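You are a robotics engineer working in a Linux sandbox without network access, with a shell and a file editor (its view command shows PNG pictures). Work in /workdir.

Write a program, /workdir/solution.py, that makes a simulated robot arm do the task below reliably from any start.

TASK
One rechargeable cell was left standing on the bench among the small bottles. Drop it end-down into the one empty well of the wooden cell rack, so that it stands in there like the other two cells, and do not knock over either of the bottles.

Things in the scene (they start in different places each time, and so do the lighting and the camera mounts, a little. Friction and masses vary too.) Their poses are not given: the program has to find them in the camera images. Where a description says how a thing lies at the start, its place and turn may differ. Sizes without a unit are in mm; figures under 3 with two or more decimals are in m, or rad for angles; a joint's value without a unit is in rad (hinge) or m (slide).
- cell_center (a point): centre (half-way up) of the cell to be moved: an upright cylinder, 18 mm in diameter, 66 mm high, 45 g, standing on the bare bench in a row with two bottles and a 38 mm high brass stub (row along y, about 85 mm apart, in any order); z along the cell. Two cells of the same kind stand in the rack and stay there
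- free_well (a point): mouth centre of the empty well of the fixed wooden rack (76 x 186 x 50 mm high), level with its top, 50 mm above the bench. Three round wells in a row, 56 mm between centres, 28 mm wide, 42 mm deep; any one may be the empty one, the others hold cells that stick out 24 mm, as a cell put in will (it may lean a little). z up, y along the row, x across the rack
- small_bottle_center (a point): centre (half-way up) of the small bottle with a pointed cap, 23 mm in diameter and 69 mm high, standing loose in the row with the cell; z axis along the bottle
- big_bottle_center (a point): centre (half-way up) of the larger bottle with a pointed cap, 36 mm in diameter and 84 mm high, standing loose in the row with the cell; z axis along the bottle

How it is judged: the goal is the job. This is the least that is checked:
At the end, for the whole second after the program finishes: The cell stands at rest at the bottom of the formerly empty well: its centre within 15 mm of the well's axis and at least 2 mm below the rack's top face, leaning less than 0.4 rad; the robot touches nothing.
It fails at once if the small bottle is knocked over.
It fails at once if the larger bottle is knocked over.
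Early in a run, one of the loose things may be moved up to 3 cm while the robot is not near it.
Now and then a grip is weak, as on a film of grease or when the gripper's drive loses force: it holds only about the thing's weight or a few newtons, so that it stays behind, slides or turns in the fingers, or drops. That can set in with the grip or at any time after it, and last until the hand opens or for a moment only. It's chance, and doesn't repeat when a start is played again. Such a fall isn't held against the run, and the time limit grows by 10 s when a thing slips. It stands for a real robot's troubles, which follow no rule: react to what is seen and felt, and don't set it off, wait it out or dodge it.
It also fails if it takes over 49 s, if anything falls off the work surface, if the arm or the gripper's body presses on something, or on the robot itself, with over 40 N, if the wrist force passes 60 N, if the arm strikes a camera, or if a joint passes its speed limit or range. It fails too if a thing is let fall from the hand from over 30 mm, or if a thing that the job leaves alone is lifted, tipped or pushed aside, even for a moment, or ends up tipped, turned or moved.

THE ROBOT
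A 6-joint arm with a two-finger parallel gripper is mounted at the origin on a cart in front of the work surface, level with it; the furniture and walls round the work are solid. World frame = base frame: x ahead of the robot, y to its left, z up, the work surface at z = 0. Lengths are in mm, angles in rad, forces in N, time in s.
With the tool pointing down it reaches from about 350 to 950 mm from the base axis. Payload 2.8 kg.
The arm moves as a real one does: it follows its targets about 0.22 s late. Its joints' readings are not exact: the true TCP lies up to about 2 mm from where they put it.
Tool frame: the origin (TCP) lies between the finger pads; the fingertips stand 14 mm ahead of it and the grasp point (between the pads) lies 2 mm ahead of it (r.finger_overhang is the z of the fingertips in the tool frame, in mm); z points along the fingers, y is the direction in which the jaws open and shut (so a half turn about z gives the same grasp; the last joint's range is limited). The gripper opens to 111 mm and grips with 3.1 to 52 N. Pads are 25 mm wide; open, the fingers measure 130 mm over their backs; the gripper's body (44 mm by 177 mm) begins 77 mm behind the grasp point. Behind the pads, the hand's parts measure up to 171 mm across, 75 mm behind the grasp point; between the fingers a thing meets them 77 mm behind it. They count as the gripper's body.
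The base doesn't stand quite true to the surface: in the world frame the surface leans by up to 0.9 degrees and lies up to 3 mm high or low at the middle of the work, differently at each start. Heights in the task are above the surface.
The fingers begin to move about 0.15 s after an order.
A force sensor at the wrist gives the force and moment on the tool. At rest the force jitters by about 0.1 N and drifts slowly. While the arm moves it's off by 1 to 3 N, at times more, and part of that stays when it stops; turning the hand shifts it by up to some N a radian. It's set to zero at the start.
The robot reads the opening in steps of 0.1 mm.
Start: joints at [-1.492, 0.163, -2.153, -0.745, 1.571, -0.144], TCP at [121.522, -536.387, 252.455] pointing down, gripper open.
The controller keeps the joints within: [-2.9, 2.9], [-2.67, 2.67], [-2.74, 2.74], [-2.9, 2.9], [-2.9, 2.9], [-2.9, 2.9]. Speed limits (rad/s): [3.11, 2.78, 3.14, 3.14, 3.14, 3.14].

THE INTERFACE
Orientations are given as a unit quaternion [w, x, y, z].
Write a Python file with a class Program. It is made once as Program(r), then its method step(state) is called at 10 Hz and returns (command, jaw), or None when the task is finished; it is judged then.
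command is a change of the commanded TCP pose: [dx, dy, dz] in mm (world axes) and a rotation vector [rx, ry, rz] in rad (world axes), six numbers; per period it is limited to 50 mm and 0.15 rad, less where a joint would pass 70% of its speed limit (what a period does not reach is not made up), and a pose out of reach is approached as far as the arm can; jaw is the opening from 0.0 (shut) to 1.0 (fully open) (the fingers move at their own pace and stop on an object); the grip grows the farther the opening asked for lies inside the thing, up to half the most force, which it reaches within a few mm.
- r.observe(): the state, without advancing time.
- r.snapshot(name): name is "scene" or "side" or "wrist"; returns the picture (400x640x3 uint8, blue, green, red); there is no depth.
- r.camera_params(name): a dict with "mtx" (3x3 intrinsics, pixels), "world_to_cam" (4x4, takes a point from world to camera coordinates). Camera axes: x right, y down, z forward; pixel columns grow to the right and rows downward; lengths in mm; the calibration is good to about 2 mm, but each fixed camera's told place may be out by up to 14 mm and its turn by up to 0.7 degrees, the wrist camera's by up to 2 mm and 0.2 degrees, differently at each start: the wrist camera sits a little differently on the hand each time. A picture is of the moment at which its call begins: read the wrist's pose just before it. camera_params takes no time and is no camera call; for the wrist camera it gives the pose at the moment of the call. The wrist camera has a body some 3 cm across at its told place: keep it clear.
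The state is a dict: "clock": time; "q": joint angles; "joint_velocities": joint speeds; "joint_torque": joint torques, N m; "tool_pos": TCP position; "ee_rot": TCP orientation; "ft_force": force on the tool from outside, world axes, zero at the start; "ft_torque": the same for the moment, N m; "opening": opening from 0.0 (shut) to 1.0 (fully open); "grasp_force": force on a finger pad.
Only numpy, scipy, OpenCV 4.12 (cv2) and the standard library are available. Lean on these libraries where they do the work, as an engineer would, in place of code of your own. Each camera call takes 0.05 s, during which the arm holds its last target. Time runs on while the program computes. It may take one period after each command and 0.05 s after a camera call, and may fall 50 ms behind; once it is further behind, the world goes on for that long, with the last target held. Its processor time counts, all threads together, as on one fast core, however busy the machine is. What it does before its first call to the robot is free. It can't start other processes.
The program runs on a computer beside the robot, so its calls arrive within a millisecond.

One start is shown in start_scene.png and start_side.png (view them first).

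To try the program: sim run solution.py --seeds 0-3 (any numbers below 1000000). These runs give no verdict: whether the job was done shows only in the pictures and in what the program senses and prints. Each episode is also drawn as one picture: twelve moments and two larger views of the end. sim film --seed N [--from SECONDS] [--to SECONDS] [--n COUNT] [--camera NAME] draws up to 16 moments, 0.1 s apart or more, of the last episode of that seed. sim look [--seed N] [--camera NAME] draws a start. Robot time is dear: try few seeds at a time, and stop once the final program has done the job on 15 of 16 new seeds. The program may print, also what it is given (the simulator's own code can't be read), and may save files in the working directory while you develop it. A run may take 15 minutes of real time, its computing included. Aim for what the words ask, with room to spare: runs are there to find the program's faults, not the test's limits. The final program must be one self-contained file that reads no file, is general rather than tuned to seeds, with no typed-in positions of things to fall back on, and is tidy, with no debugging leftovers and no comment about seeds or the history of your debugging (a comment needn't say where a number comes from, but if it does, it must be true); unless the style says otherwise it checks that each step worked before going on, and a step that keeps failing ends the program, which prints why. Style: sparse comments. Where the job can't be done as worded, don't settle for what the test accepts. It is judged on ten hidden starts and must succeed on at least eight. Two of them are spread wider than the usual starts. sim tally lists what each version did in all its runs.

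View /workdir/start_scene.png

View /workdir/start_side.png

```bash
cd /workdir; ls -la; sim --help; sim run --help; sim look --help; sim film --help; python3 -V; nproc
```

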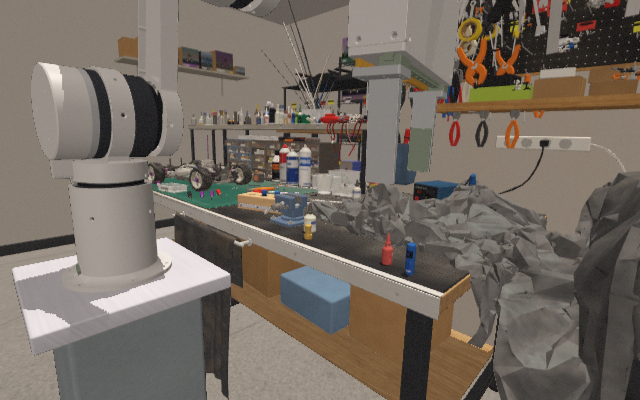

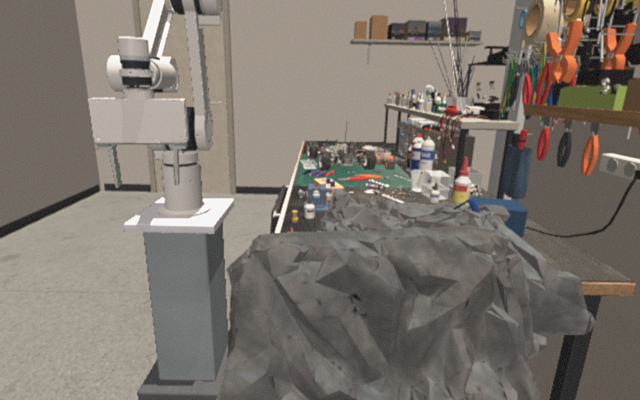

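```text
total 848
drwxr-xr-x  3 agent agent   4096 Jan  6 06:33 .
drwxr-xr-x 23 root  root    4096 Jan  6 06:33 ..
drwxr-xr-x  2 agent agent   4096 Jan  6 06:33 pics
-rw-r--r--  1 agent agent 424377 Jan  1  1970 start_scene.png
-rw-r--r--  1 agent agent 429274 Jan  1  1970 start_side.png
usage: sim [-h] {run,look,film,tally} ...

positional arguments:
  {run,look,film,tally}

options:
  -h, --help            show this help message and exit
usage: sim run [-h] [--seeds SEEDS] [--film] program

positional arguments:
  program

options:
  -h, --help     show this help message and exit
  --seeds SEEDS
  --film
usage: sim look [-h] [--seed SEED] [--camera CAMERA]

options:
  -h, --help       show this help message and exit
  --seed SEED
  --camera CAMERA
usage: sim film [-h] [--seed SEED] [--from START] [--to STOP] [--n N]
                [--camera CAMERA]

options:
  -h, --help       show this help message and exit
  --seed SEED
  --from START
  --to STOP
  --n N
  --camera CAMERA
Python 3.13.15
4
```

```bash
cd /workdir; ls pics; cat > p0.py <<'E'
import numpy as np, cv2
np.set_printoptions(precision=3,suppress=True)
class Program:
    def __init__(s,r):
        s.r=r
        print(r.observe(), r.finger_overhang, [a for a in dir(r) if a[0]!='_'])
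        for n in ['scene','side','wrist']:
            p=r.camera_params(n); print(n,p); print(np.linalg.inv(p['world_to_cam']))
            cv2.imwrite(f'p0_{n}.png',r.snapshot(n))
    def step(s,st): return None
E
sim run p0.py --seeds 0; for s in 1 2 3; do sim look --seed $s --camera scene; done; ls pics
```

```text
seed 0: ran (1.45 s)
  peaks (forces smoothed over 0.04 s; joint_speed as a share of its limit): {'wrist_N': 0.01, 'joint_speed': 0.0}
  printed:
    {'clock': 0.0, 'q': array([-1.492,  0.163, -2.154, -0.744,  1.571, -0.144]), 'joint_velocities': array([ 0.   , -0.   , -0.001, -0.   , -0.   ,  0.   ]), 'joint_torque': array([ -0.042, -22.571,  16.7  ,  -4.399,  -0.007,   0.012]), 'tool_pos': array([ 121.488, -535.975,  251.84 ]), 'ee_rot': array([-0.001,  0.781, -0.624, -0.001]), 'ft_force': array([0., 0., 0.]), 'ft_torque': array([-0., -0.,  0.]), 'grasp_force': 0.0, 'opening': 1.0003604902667629} 14.0 ['PlanningError', 'camera_params', 'finger_overhang', 'observe', 'snapshot']
    scene {'mtx': array([[327.056,   0.   , 320.556],
           [  0.   , 327.056, 197.72 ],
           [  0.   ,   0.   ,   1.   ]]), 'world_to_cam': array([[   0.702,   -0.711,   -0.044, -391.739],
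           [  -0.174,   -0.111,   -0.979,  161.421],
           [   0.691,    0.694,   -0.201,  674.731],
           [   0.   ,    0.   ,    0.   ,    1.   ]])}
    [[   0.702   -0.174    0.691 -163.225]
     [  -0.711   -0.111    0.694 -729.147]
     [  -0.044   -0.979   -0.201  276.553]
     [   0.       0.       0.       1.   ]]
    side {'mtx': array([[378.33 ,   0.   , 315.554],
           [  0.   , 378.33 , 195.27 ],
           [  0.   ,   0.   ,   1.   ]]), 'world_to_cam': array([[   0.999,   -0.027,   -0.028, -493.776],
           [  -0.034,   -0.256,   -0.966,   82.488],
           [   0.019,    0.966,   -0.257, 1377.159],
           [   0.   ,    0.   ,    0.   ,    1.   ]])}
    [[    0.999    -0.034     0.019   470.635]
     [   -0.027    -0.256     0.966 -1322.683]
     [   -0.028    -0.966    -0.257   419.76 ]
     [    0.        0.        0.        1.   ]]
    wrist {'mtx': array([[405.883,   0.   , 319.245],
           [  0.   , 405.883, 202.209],
           [  0.   ,   0.   ,   1.   ]]), 'world_to_cam': array([[ -0.975,  -0.22 ,  -0.001, -13.449],
           [ -0.212,   0.937,   0.277, 491.923],
           [ -0.06 ,   0.271,  -0.961, 558.42 ],
           [  0.   ,   0.   ,   0.   ,   1.   ]])}
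    [[  -0.975   -0.212   -0.06   124.601]
     [  -0.22     0.937    0.271 -615.091]
     [  -0.001    0.277   -0.961  400.176]
     [   0.       0.       0.       1.   ]]
1 run
picture: /workdir/pics/look_1.png
picture: /workdir/pics/look_2.png
picture: /workdir/pics/look_3.png
look_1.png
look_2.png
look_3.png
```

```bash
cd /workdir; python3 -c "
import cv2,numpy as np
ims=[cv2.imread(f) for f in ['p0_scene.png','pics/look_1.png','pics/look_2.png','pics/look_3.png']]
print([i.shape for i in ims])
ims=[cv2.resize(i[130:330,200:520],None,fx=2.5,fy=2.5,interpolation=cv2.INTER_CUBIC) for i in ims]
cv2.imwrite('m.png',np.vstack([np.hstack(ims[:2]),np.hstack(ims[2:])]))"
```

View /workdir/m.png

View /workdir/p0_wrist.png

```text
[(400, 640, 3), (400, 640, 3), (400, 640, 3), (400, 640, 3)]
```

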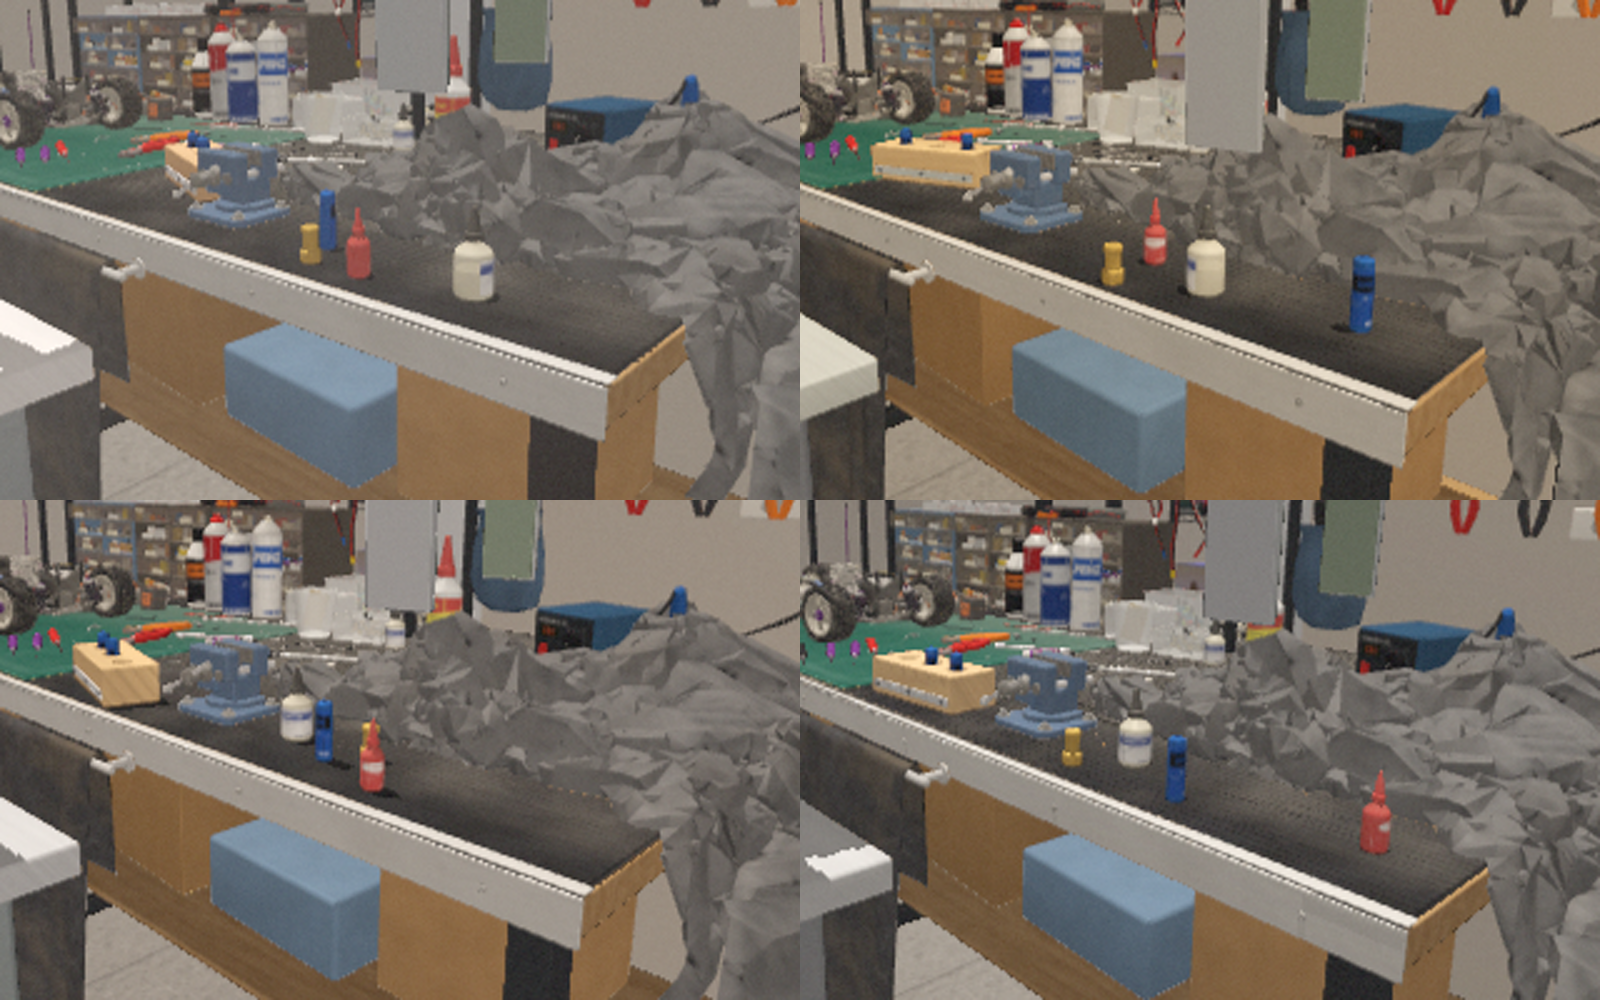

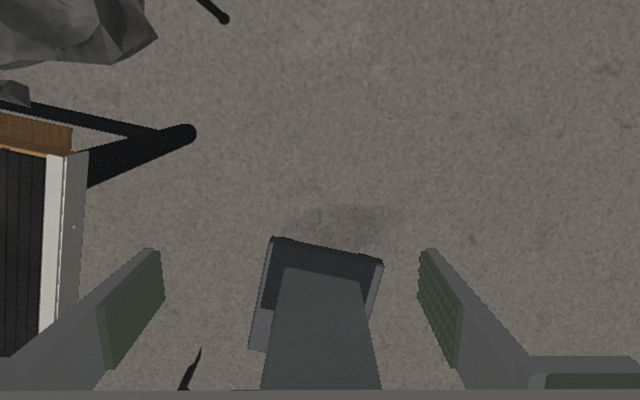

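```bash
cd /workdir; python3 -c "
import numpy as np
T=np.array([[0.702,-0.174,0.691,-163.225],[-0.711,-0.111,0.694,-729.147],[-0.044,-0.979,-0.201,276.553]])
def g(u,v,z=0):
    u=200+(u%800)/2.5; v=130+(v%500)/2.5
    d=T[:,:3]@[(u-320.5)/327,(v-197.7)/327,1]; return (T[:,3]+d*(z-T[2,3])/d[2]).round()
for n,p in dict(cell=(327,248),stub=(310,261),red=(358,275),big=(474,295),vise=(238,215),corner=(612,378),c2=(684,325),edge=(0,185),rack2=(130,700),r=(1380,848),r1=(930,182)).items(): print(n,g(*p))
"
```

```text
cell [ 486. -113.    0.]
stub [ 440. -131.    0.]
red [ 437. -202.    0.]
big [ 459. -326.    0.]
vise [524.  85.   0.]
corner [ 377. -495.    0.]
c2 [ 505. -499.    0.]
edge [419. 566.   0.]
rack2 [487. 286.   0.]
r [ 411. -454.    0.]
r1 [560. 394.   0.]
```

```bash
cd /workdir; mkdir -p d; cat > p1.py <<'E'
import numpy as np, cv2, pickle, os
from scipy.spatial.transform import Rotation as R
np.set_printoptions(precision=3,suppress=True)
def down(y,t=0): return R.from_euler('z',y)*R.from_euler('y',-t)*R.from_euler('x',np.pi)
class Program:
    def __init__(s,r):
        s.r=r; s.st=r.observe(); s.p=s.st['tool_pos'].copy(); s.R=R.from_quat(s.st['ee_rot'],scalar_first=True); s.g=s.run(); s.jaw=1.
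        s.log=[]
    def step(s,st):
        s.st=st; c=next(s.g,None)
        return None if c is None else (c,s.jaw)
    def move(s,p,Rt):
        p=np.array(p,float); d=p-s.p; w=(Rt*s.R.inv()).as_rotvec()
        n=int(max(np.linalg.norm(d)/25,np.linalg.norm(w)/.08,3))+1
        t=np.linspace(0,1,n+1); u=np.diff(t*t*(3-2*t))
        for a in u: yield np.r_[d*a,w*a]
        s.p=p; s.R=Rt
        for i in range(6):
            yield np.zeros(6)
        print(s.st['clock'],s.st['tool_pos']-p,s.st['q'],s.st['ft_force'])
    def snap(s):
        c=s.r.camera_params('wrist'); s.log.append((c,s.r.snapshot('wrist'),s.st))
    def run(s):
        for p,y in [((430,-300,270),0),((450,-150,270),0),((470,100,270),0),((480,330,270),0),((480,330,170),0),((480,330,200),1.57)]:
            yield from s.move(p,down(y)); s.snap()
        pickle.dump(s.log,open(f'd/s{len(os.listdir("d"))}.pk','wb'))
E
sim run p1.py --seeds 0-1; python3 -c "
import pickle,cv2,numpy as np
for k in (0,1):
    L=[l[1] for l in pickle.load(open(f'd/s{k}.pk','rb'))]
    cv2.imwrite(f'm{k}.png',np.vstack([np.hstack(L[i:i+2]) for i in (0,2,4)]))"
```

View /workdir/m0.png

View /workdir/m1.png

```text
seed 0: ran (12.2 s)
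  peaks (forces smoothed over 0.04 s; joint_speed as a share of its limit): {'wrist_N': 1.36, 'joint_speed': 0.37}
  printed:
    2.3 [-0.386 -0.719  0.794] [-0.762  0.071 -2.194 -0.696  1.571 -0.761] [-5.492 -1.803 -0.279]
    3.65 [-0.291 -0.773  0.007] [-0.492 -0.049 -2.316 -0.696  1.572 -0.491] [-5.544 -2.419 -0.387]
    5.4 [-0.316 -0.694  0.587] [ 0.042 -0.035 -2.304 -0.699  1.572  0.043] [-5.389 -2.302 -0.477]
    7.05 [ 0.414 -0.836  1.478] [ 0.465  0.197 -2.04  -0.67   1.57   0.465] [-5.263 -2.863 -0.031]
    8.2 [ 0.747 -0.095  2.497] [ 0.466  0.401 -2.15  -0.984  1.57   0.466] [-5.017 -2.424 -0.025]
    10.85 [-0.358 -0.29   0.163] [ 0.466  0.335 -2.126 -0.891  1.571 -1.105] [-2.97  -8.445 -0.012]
seed 1: ran (12.2 s)
  peaks (forces smoothed over 0.04 s; joint_speed as a share of its limit): {'wrist_N': 1.36, 'joint_speed': 0.37}
  printed:
    2.3 [-0.35  -0.681  0.81 ] [-0.762  0.071 -2.194 -0.696  1.571 -0.761] [ 1.354  4.217 -0.181]
    3.65 [-0.292 -0.774  0.005] [-0.492 -0.049 -2.316 -0.696  1.572 -0.491] [ 1.247  4.065 -0.502]
    5.4 [-0.314 -0.695  0.592] [ 0.042 -0.035 -2.304 -0.699  1.572  0.043] [0.96  3.797 0.243]
    7.05 [ 0.42  -0.839  1.482] [ 0.465  0.197 -2.04  -0.67   1.57   0.465] [ 1.767  3.711 -0.405]
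    8.2 [ 0.747 -0.093  2.494] [ 0.466  0.401 -2.15  -0.984  1.57   0.466] [1.426 4.145 0.168]
    10.85 [-0.357 -0.291  0.164] [ 0.466  0.335 -2.126 -0.891  1.571 -1.105] [-2.834  5.532  0.129]
seed 0 drawn, picture: /workdir/pics/film_3_0.png
seed 1 drawn, picture: /workdir/pics/film_3_1.png
2 run
```

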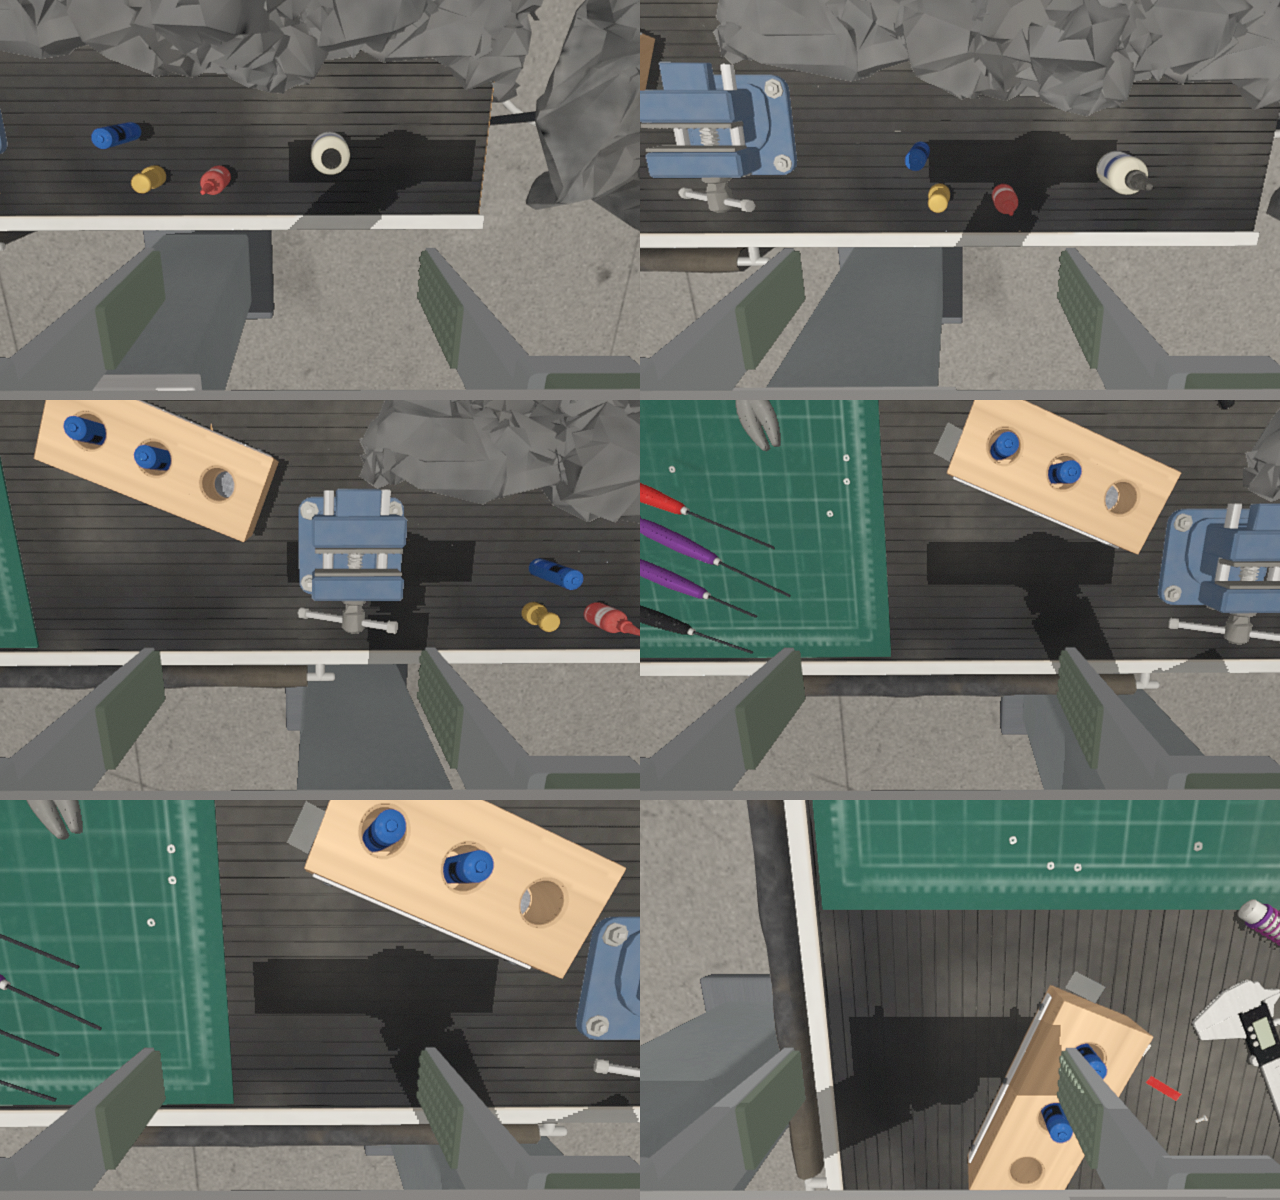

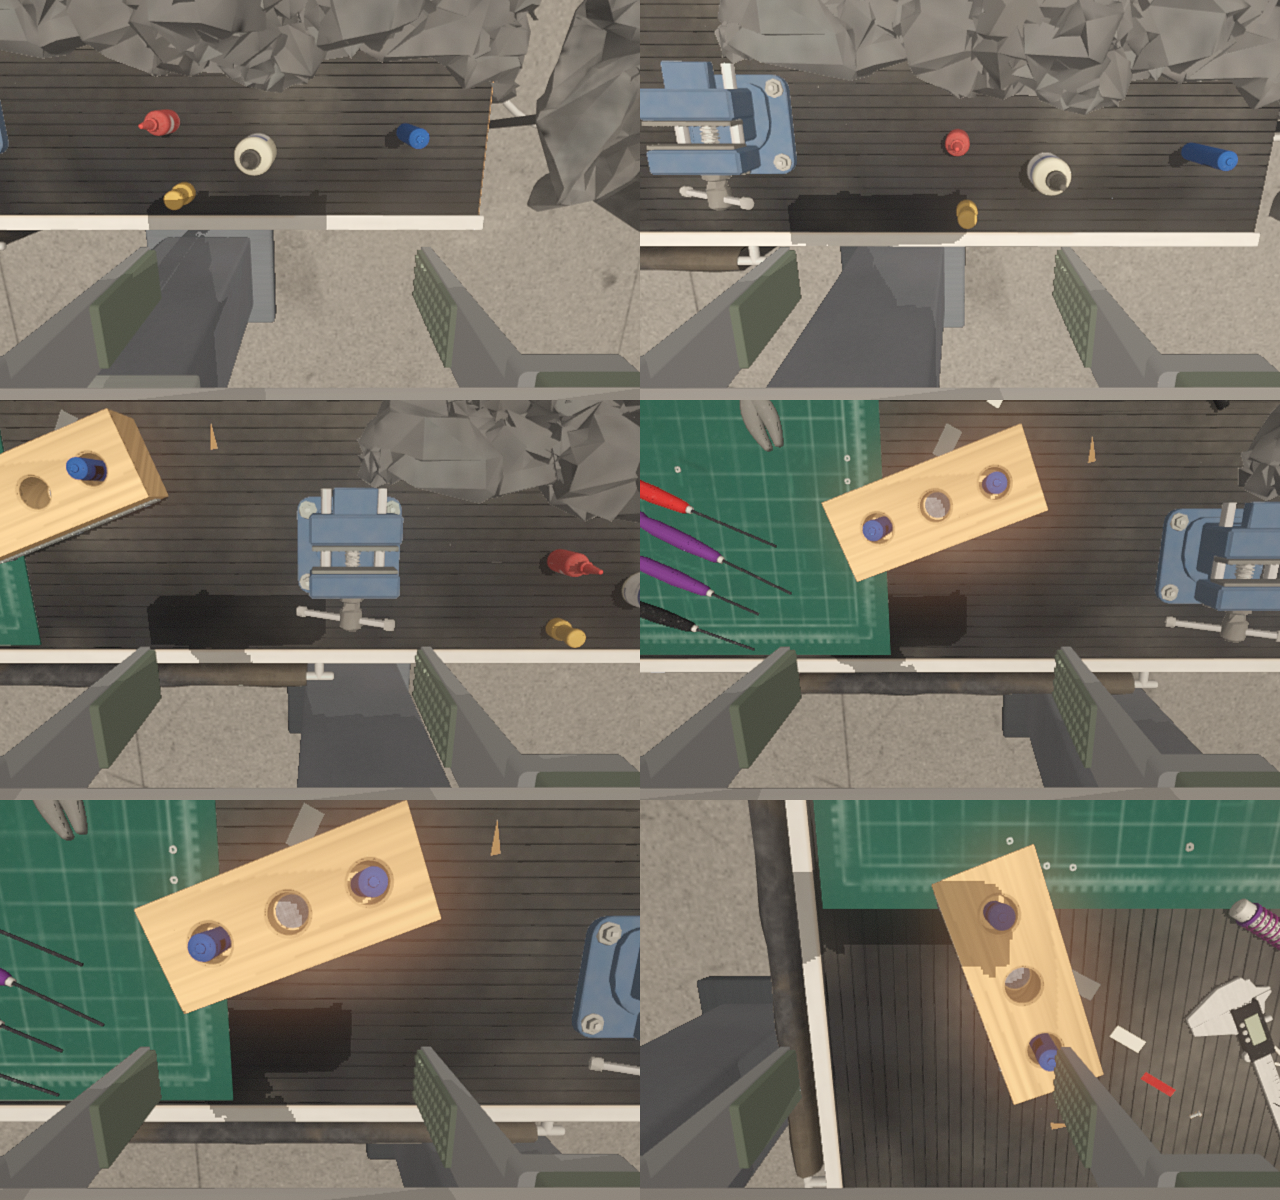

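```bash
cd /workdir; cat > a.py <<'E'
import pickle,cv2,numpy as np
rows=[]
for k in (0,1):
    L=pickle.load(open(f'd/s{k}.pk','rb'))
    for i in (1,4):
        im=L[i][1][:260]; h=cv2.cvtColor(im,cv2.COLOR_BGR2HSV)
        b=cv2.inRange(h,(100,140,35),(130,255,255)); w=cv2.inRange(h,(9,50,110),(28,190,255))
        rows.append(np.hstack([im,cv2.merge([b,w,h[...,1]])]))
cv2.imwrite('m.png',np.vstack(rows))
L=pickle.load(open('d/s1.pk','rb'))
for i,p in [(4,(372,82)),(4,(205,145)),(5,(360,112)),(4,(300,60)),(4,(330,172)),(5,(310,110)),(1,(60,110)),(1,(130,130)),(1,(570,155)),(1,(400,50)),(1,(250,150))]:
    print(i,p,L[i][1][p[1],p[0]],cv2.cvtColor(L[i][1],cv2.COLOR_BGR2HSV)[p[1],p[0]])
# plane sweep
xs,ys=np.meshgrid(np.arange(380,680,1.5),np.arange(-500,250,1.5),indexing='ij')
zs=np.arange(-12,160,3);C=[]
for z in zs:
    W=[];M=[]
    for c,im,_ in L[:4]:
        P=c['mtx']@c['world_to_cam'][:3]; q=np.stack([xs,ys,xs*0+z,xs*0+1],-1)@P.T; uv=(q[...,:2]/q[...,2:]).astype('f4')
        W.append(cv2.remap(im,uv,None,1).astype('f4')); M.append((uv[...,0]>0)&(uv[...,0]<639)&(uv[...,1]>0)&(uv[...,1]<260))
    s=0;n=0
    for i in range(3):
        m=M[i]&M[i+1]; s=s+m*np.minimum(abs(W[i]-W[i+1]).mean(-1),30); n=n+m
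    C.append(cv2.blur(np.where(n>0,s/np.maximum(n,1),30).astype('f4'),(9,9)))
H=zs[np.argmin(C,0)]
v=cv2.applyColorMap(np.clip(H*255/160,0,255).astype('u1'),cv2.COLORMAP_JET)
cv2.imwrite('m1.png',cv2.resize(v[::-1,::-1],None,fx=2.5,fy=2.5))
np.set_printoptions(linewidth=250);print(H[::-12,::-16])
E
python3 a.py
```

View /workdir/m.png

View /workdir/m1.png

```text
4 (372, 82) [170 125 128] [122  68 170]
4 (205, 145) [168 113  96] [113 109 168]
5 (360, 112) [108  89 108] [150  45 108]
4 (300, 60) [142 196 233] [ 18 100 233]
4 (330, 172) [ 87 103 128] [ 12  82 128]
5 (310, 110) [ 97 140 174] [ 17 113 174]
1 (60, 110) [164 151 139] [106  39 164]
1 (130, 130) [110  98  86] [105  56 110]
1 (570, 155) [97 66 48] [109 129  97]
1 (400, 50) [130 139 146] [ 17  28 146]
1 (250, 150) [73 80 85] [18 36 85]
[[-12 -12 -12 -12 -12 -12 -12 -12 -12 -12 -12 -12 -12 -12 -12 -12 -12 -12 -12 -12 -12 -12 -12 -12 -12 -12 -12 -12 -12 -12 -12 -12]
 [-12 -12 -12 -12 -12 -12 -12 -12 -12 -12 -12 -12 -12 -12 -12 -12 -12 -12 -12 -12 -12 -12 -12 -12 -12 -12 -12 -12 -12 -12 -12 -12]
 [-12 -12 -12 -12 -12 -12 -12 -12 -12 -12 -12 -12 -12 -12 -12 -12 -12 -12 -12 -12 -12 -12 -12 -12 -12 -12 -12 -12 -12 -12 -12 -12]
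 [ -9  -9  -9 -12 -12 -12  -6  -9  -6  -6 -12 -12 -12 -12 -12 -12 -12 -12 -12 -12 -12 -12 -12 -12 -12 -12 -12 -12 -12 -12 -12 -12]
 [ 27  57   6  48  30  24  39  45  27   3 -12  -9 -12 -12   6 -12 -12 -12  -3 -12 -12 -12 -12 -12 -12 -12 -12 -12 -12 -12 -12 -12]
 [159  60  12   3  30  33  81  33  45  54  51  27 -12 -12  54 -12 -12 -12  36 -12 -12  -9 -12  -9  -9 -12 -12 -12   6 -12 -12 -12]
 [ 48  39  42  15   3  27  60   9  84  57  99 108  72 -12  81  -6 111  78  18  39  48  54  12  18  21  24  42  36  27   0 -12 -12]
 [ 48  30  57  33  27  33  75  -6  93 117  90 135  -6  24  96  21 111  78 102 135 144 150  75  54  42  75  99  -6   3  15 -12 -12]
 [ 51  21  75  21   9  36  42  60  63 147   6  33  78 -12 150  30  54  75  27  33  93  90   6  57  30  -6 -12  39  39  18  -9 -12]
 [ 75  75  90   0  21  39  99 108  78  69  84   6  -9  -9 -12  90 159 159 159  54  54  72  69  54  27   9  -6   6   3   6   6 -12]
 [ 42  48  45   6  21  42   9   9  63   9   0  33 -12   6  -3 -12 159   9 159  99  15  -9 144  75 156   9  -6  -3  -3   6   0 -12]
 [147 135  12   0  66   9   9 123  93 120   9  15  33   0  30  30 156 159 159  48  15  -6  33  30  18  12  12  12  -3  12   9 -12]
 [ 54  72   3  27  33  48  87  84  84  69  87  18 159  33  99 150  99 144 102  99  -6   3  -6 156  24  -6  -6   0  54  21   3  -9]
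 [102  -6  -6   3  18   6   9   6 144 153  78  75 153  39  66  -3  66  66   6  66 138  54  39  39 105   0  42  -3  57  39   9  -3]
 [ 69 -12   3  -3 -12  51  33 105 105   6  21  15  -3   9  15  15   9  15   3  69  33  45  36  33  72   9  18   0 -12  -3   3   0]
 [ 66 -12 -12   9   9  63  63  63  60  54  66 -12 -12 -12 -12 -12 -12 -12 -12 -12 -12   3  -6  -6  75   6   0  -6   9   9   3  -3]
 [ 30  33 -12  21  36  48  36  21   9  12  30  18  -6  -9  -9  -9  -6  96  99  24 -12  99  96  99  24  24  -9  -9   6   6  -3  -3]]
```

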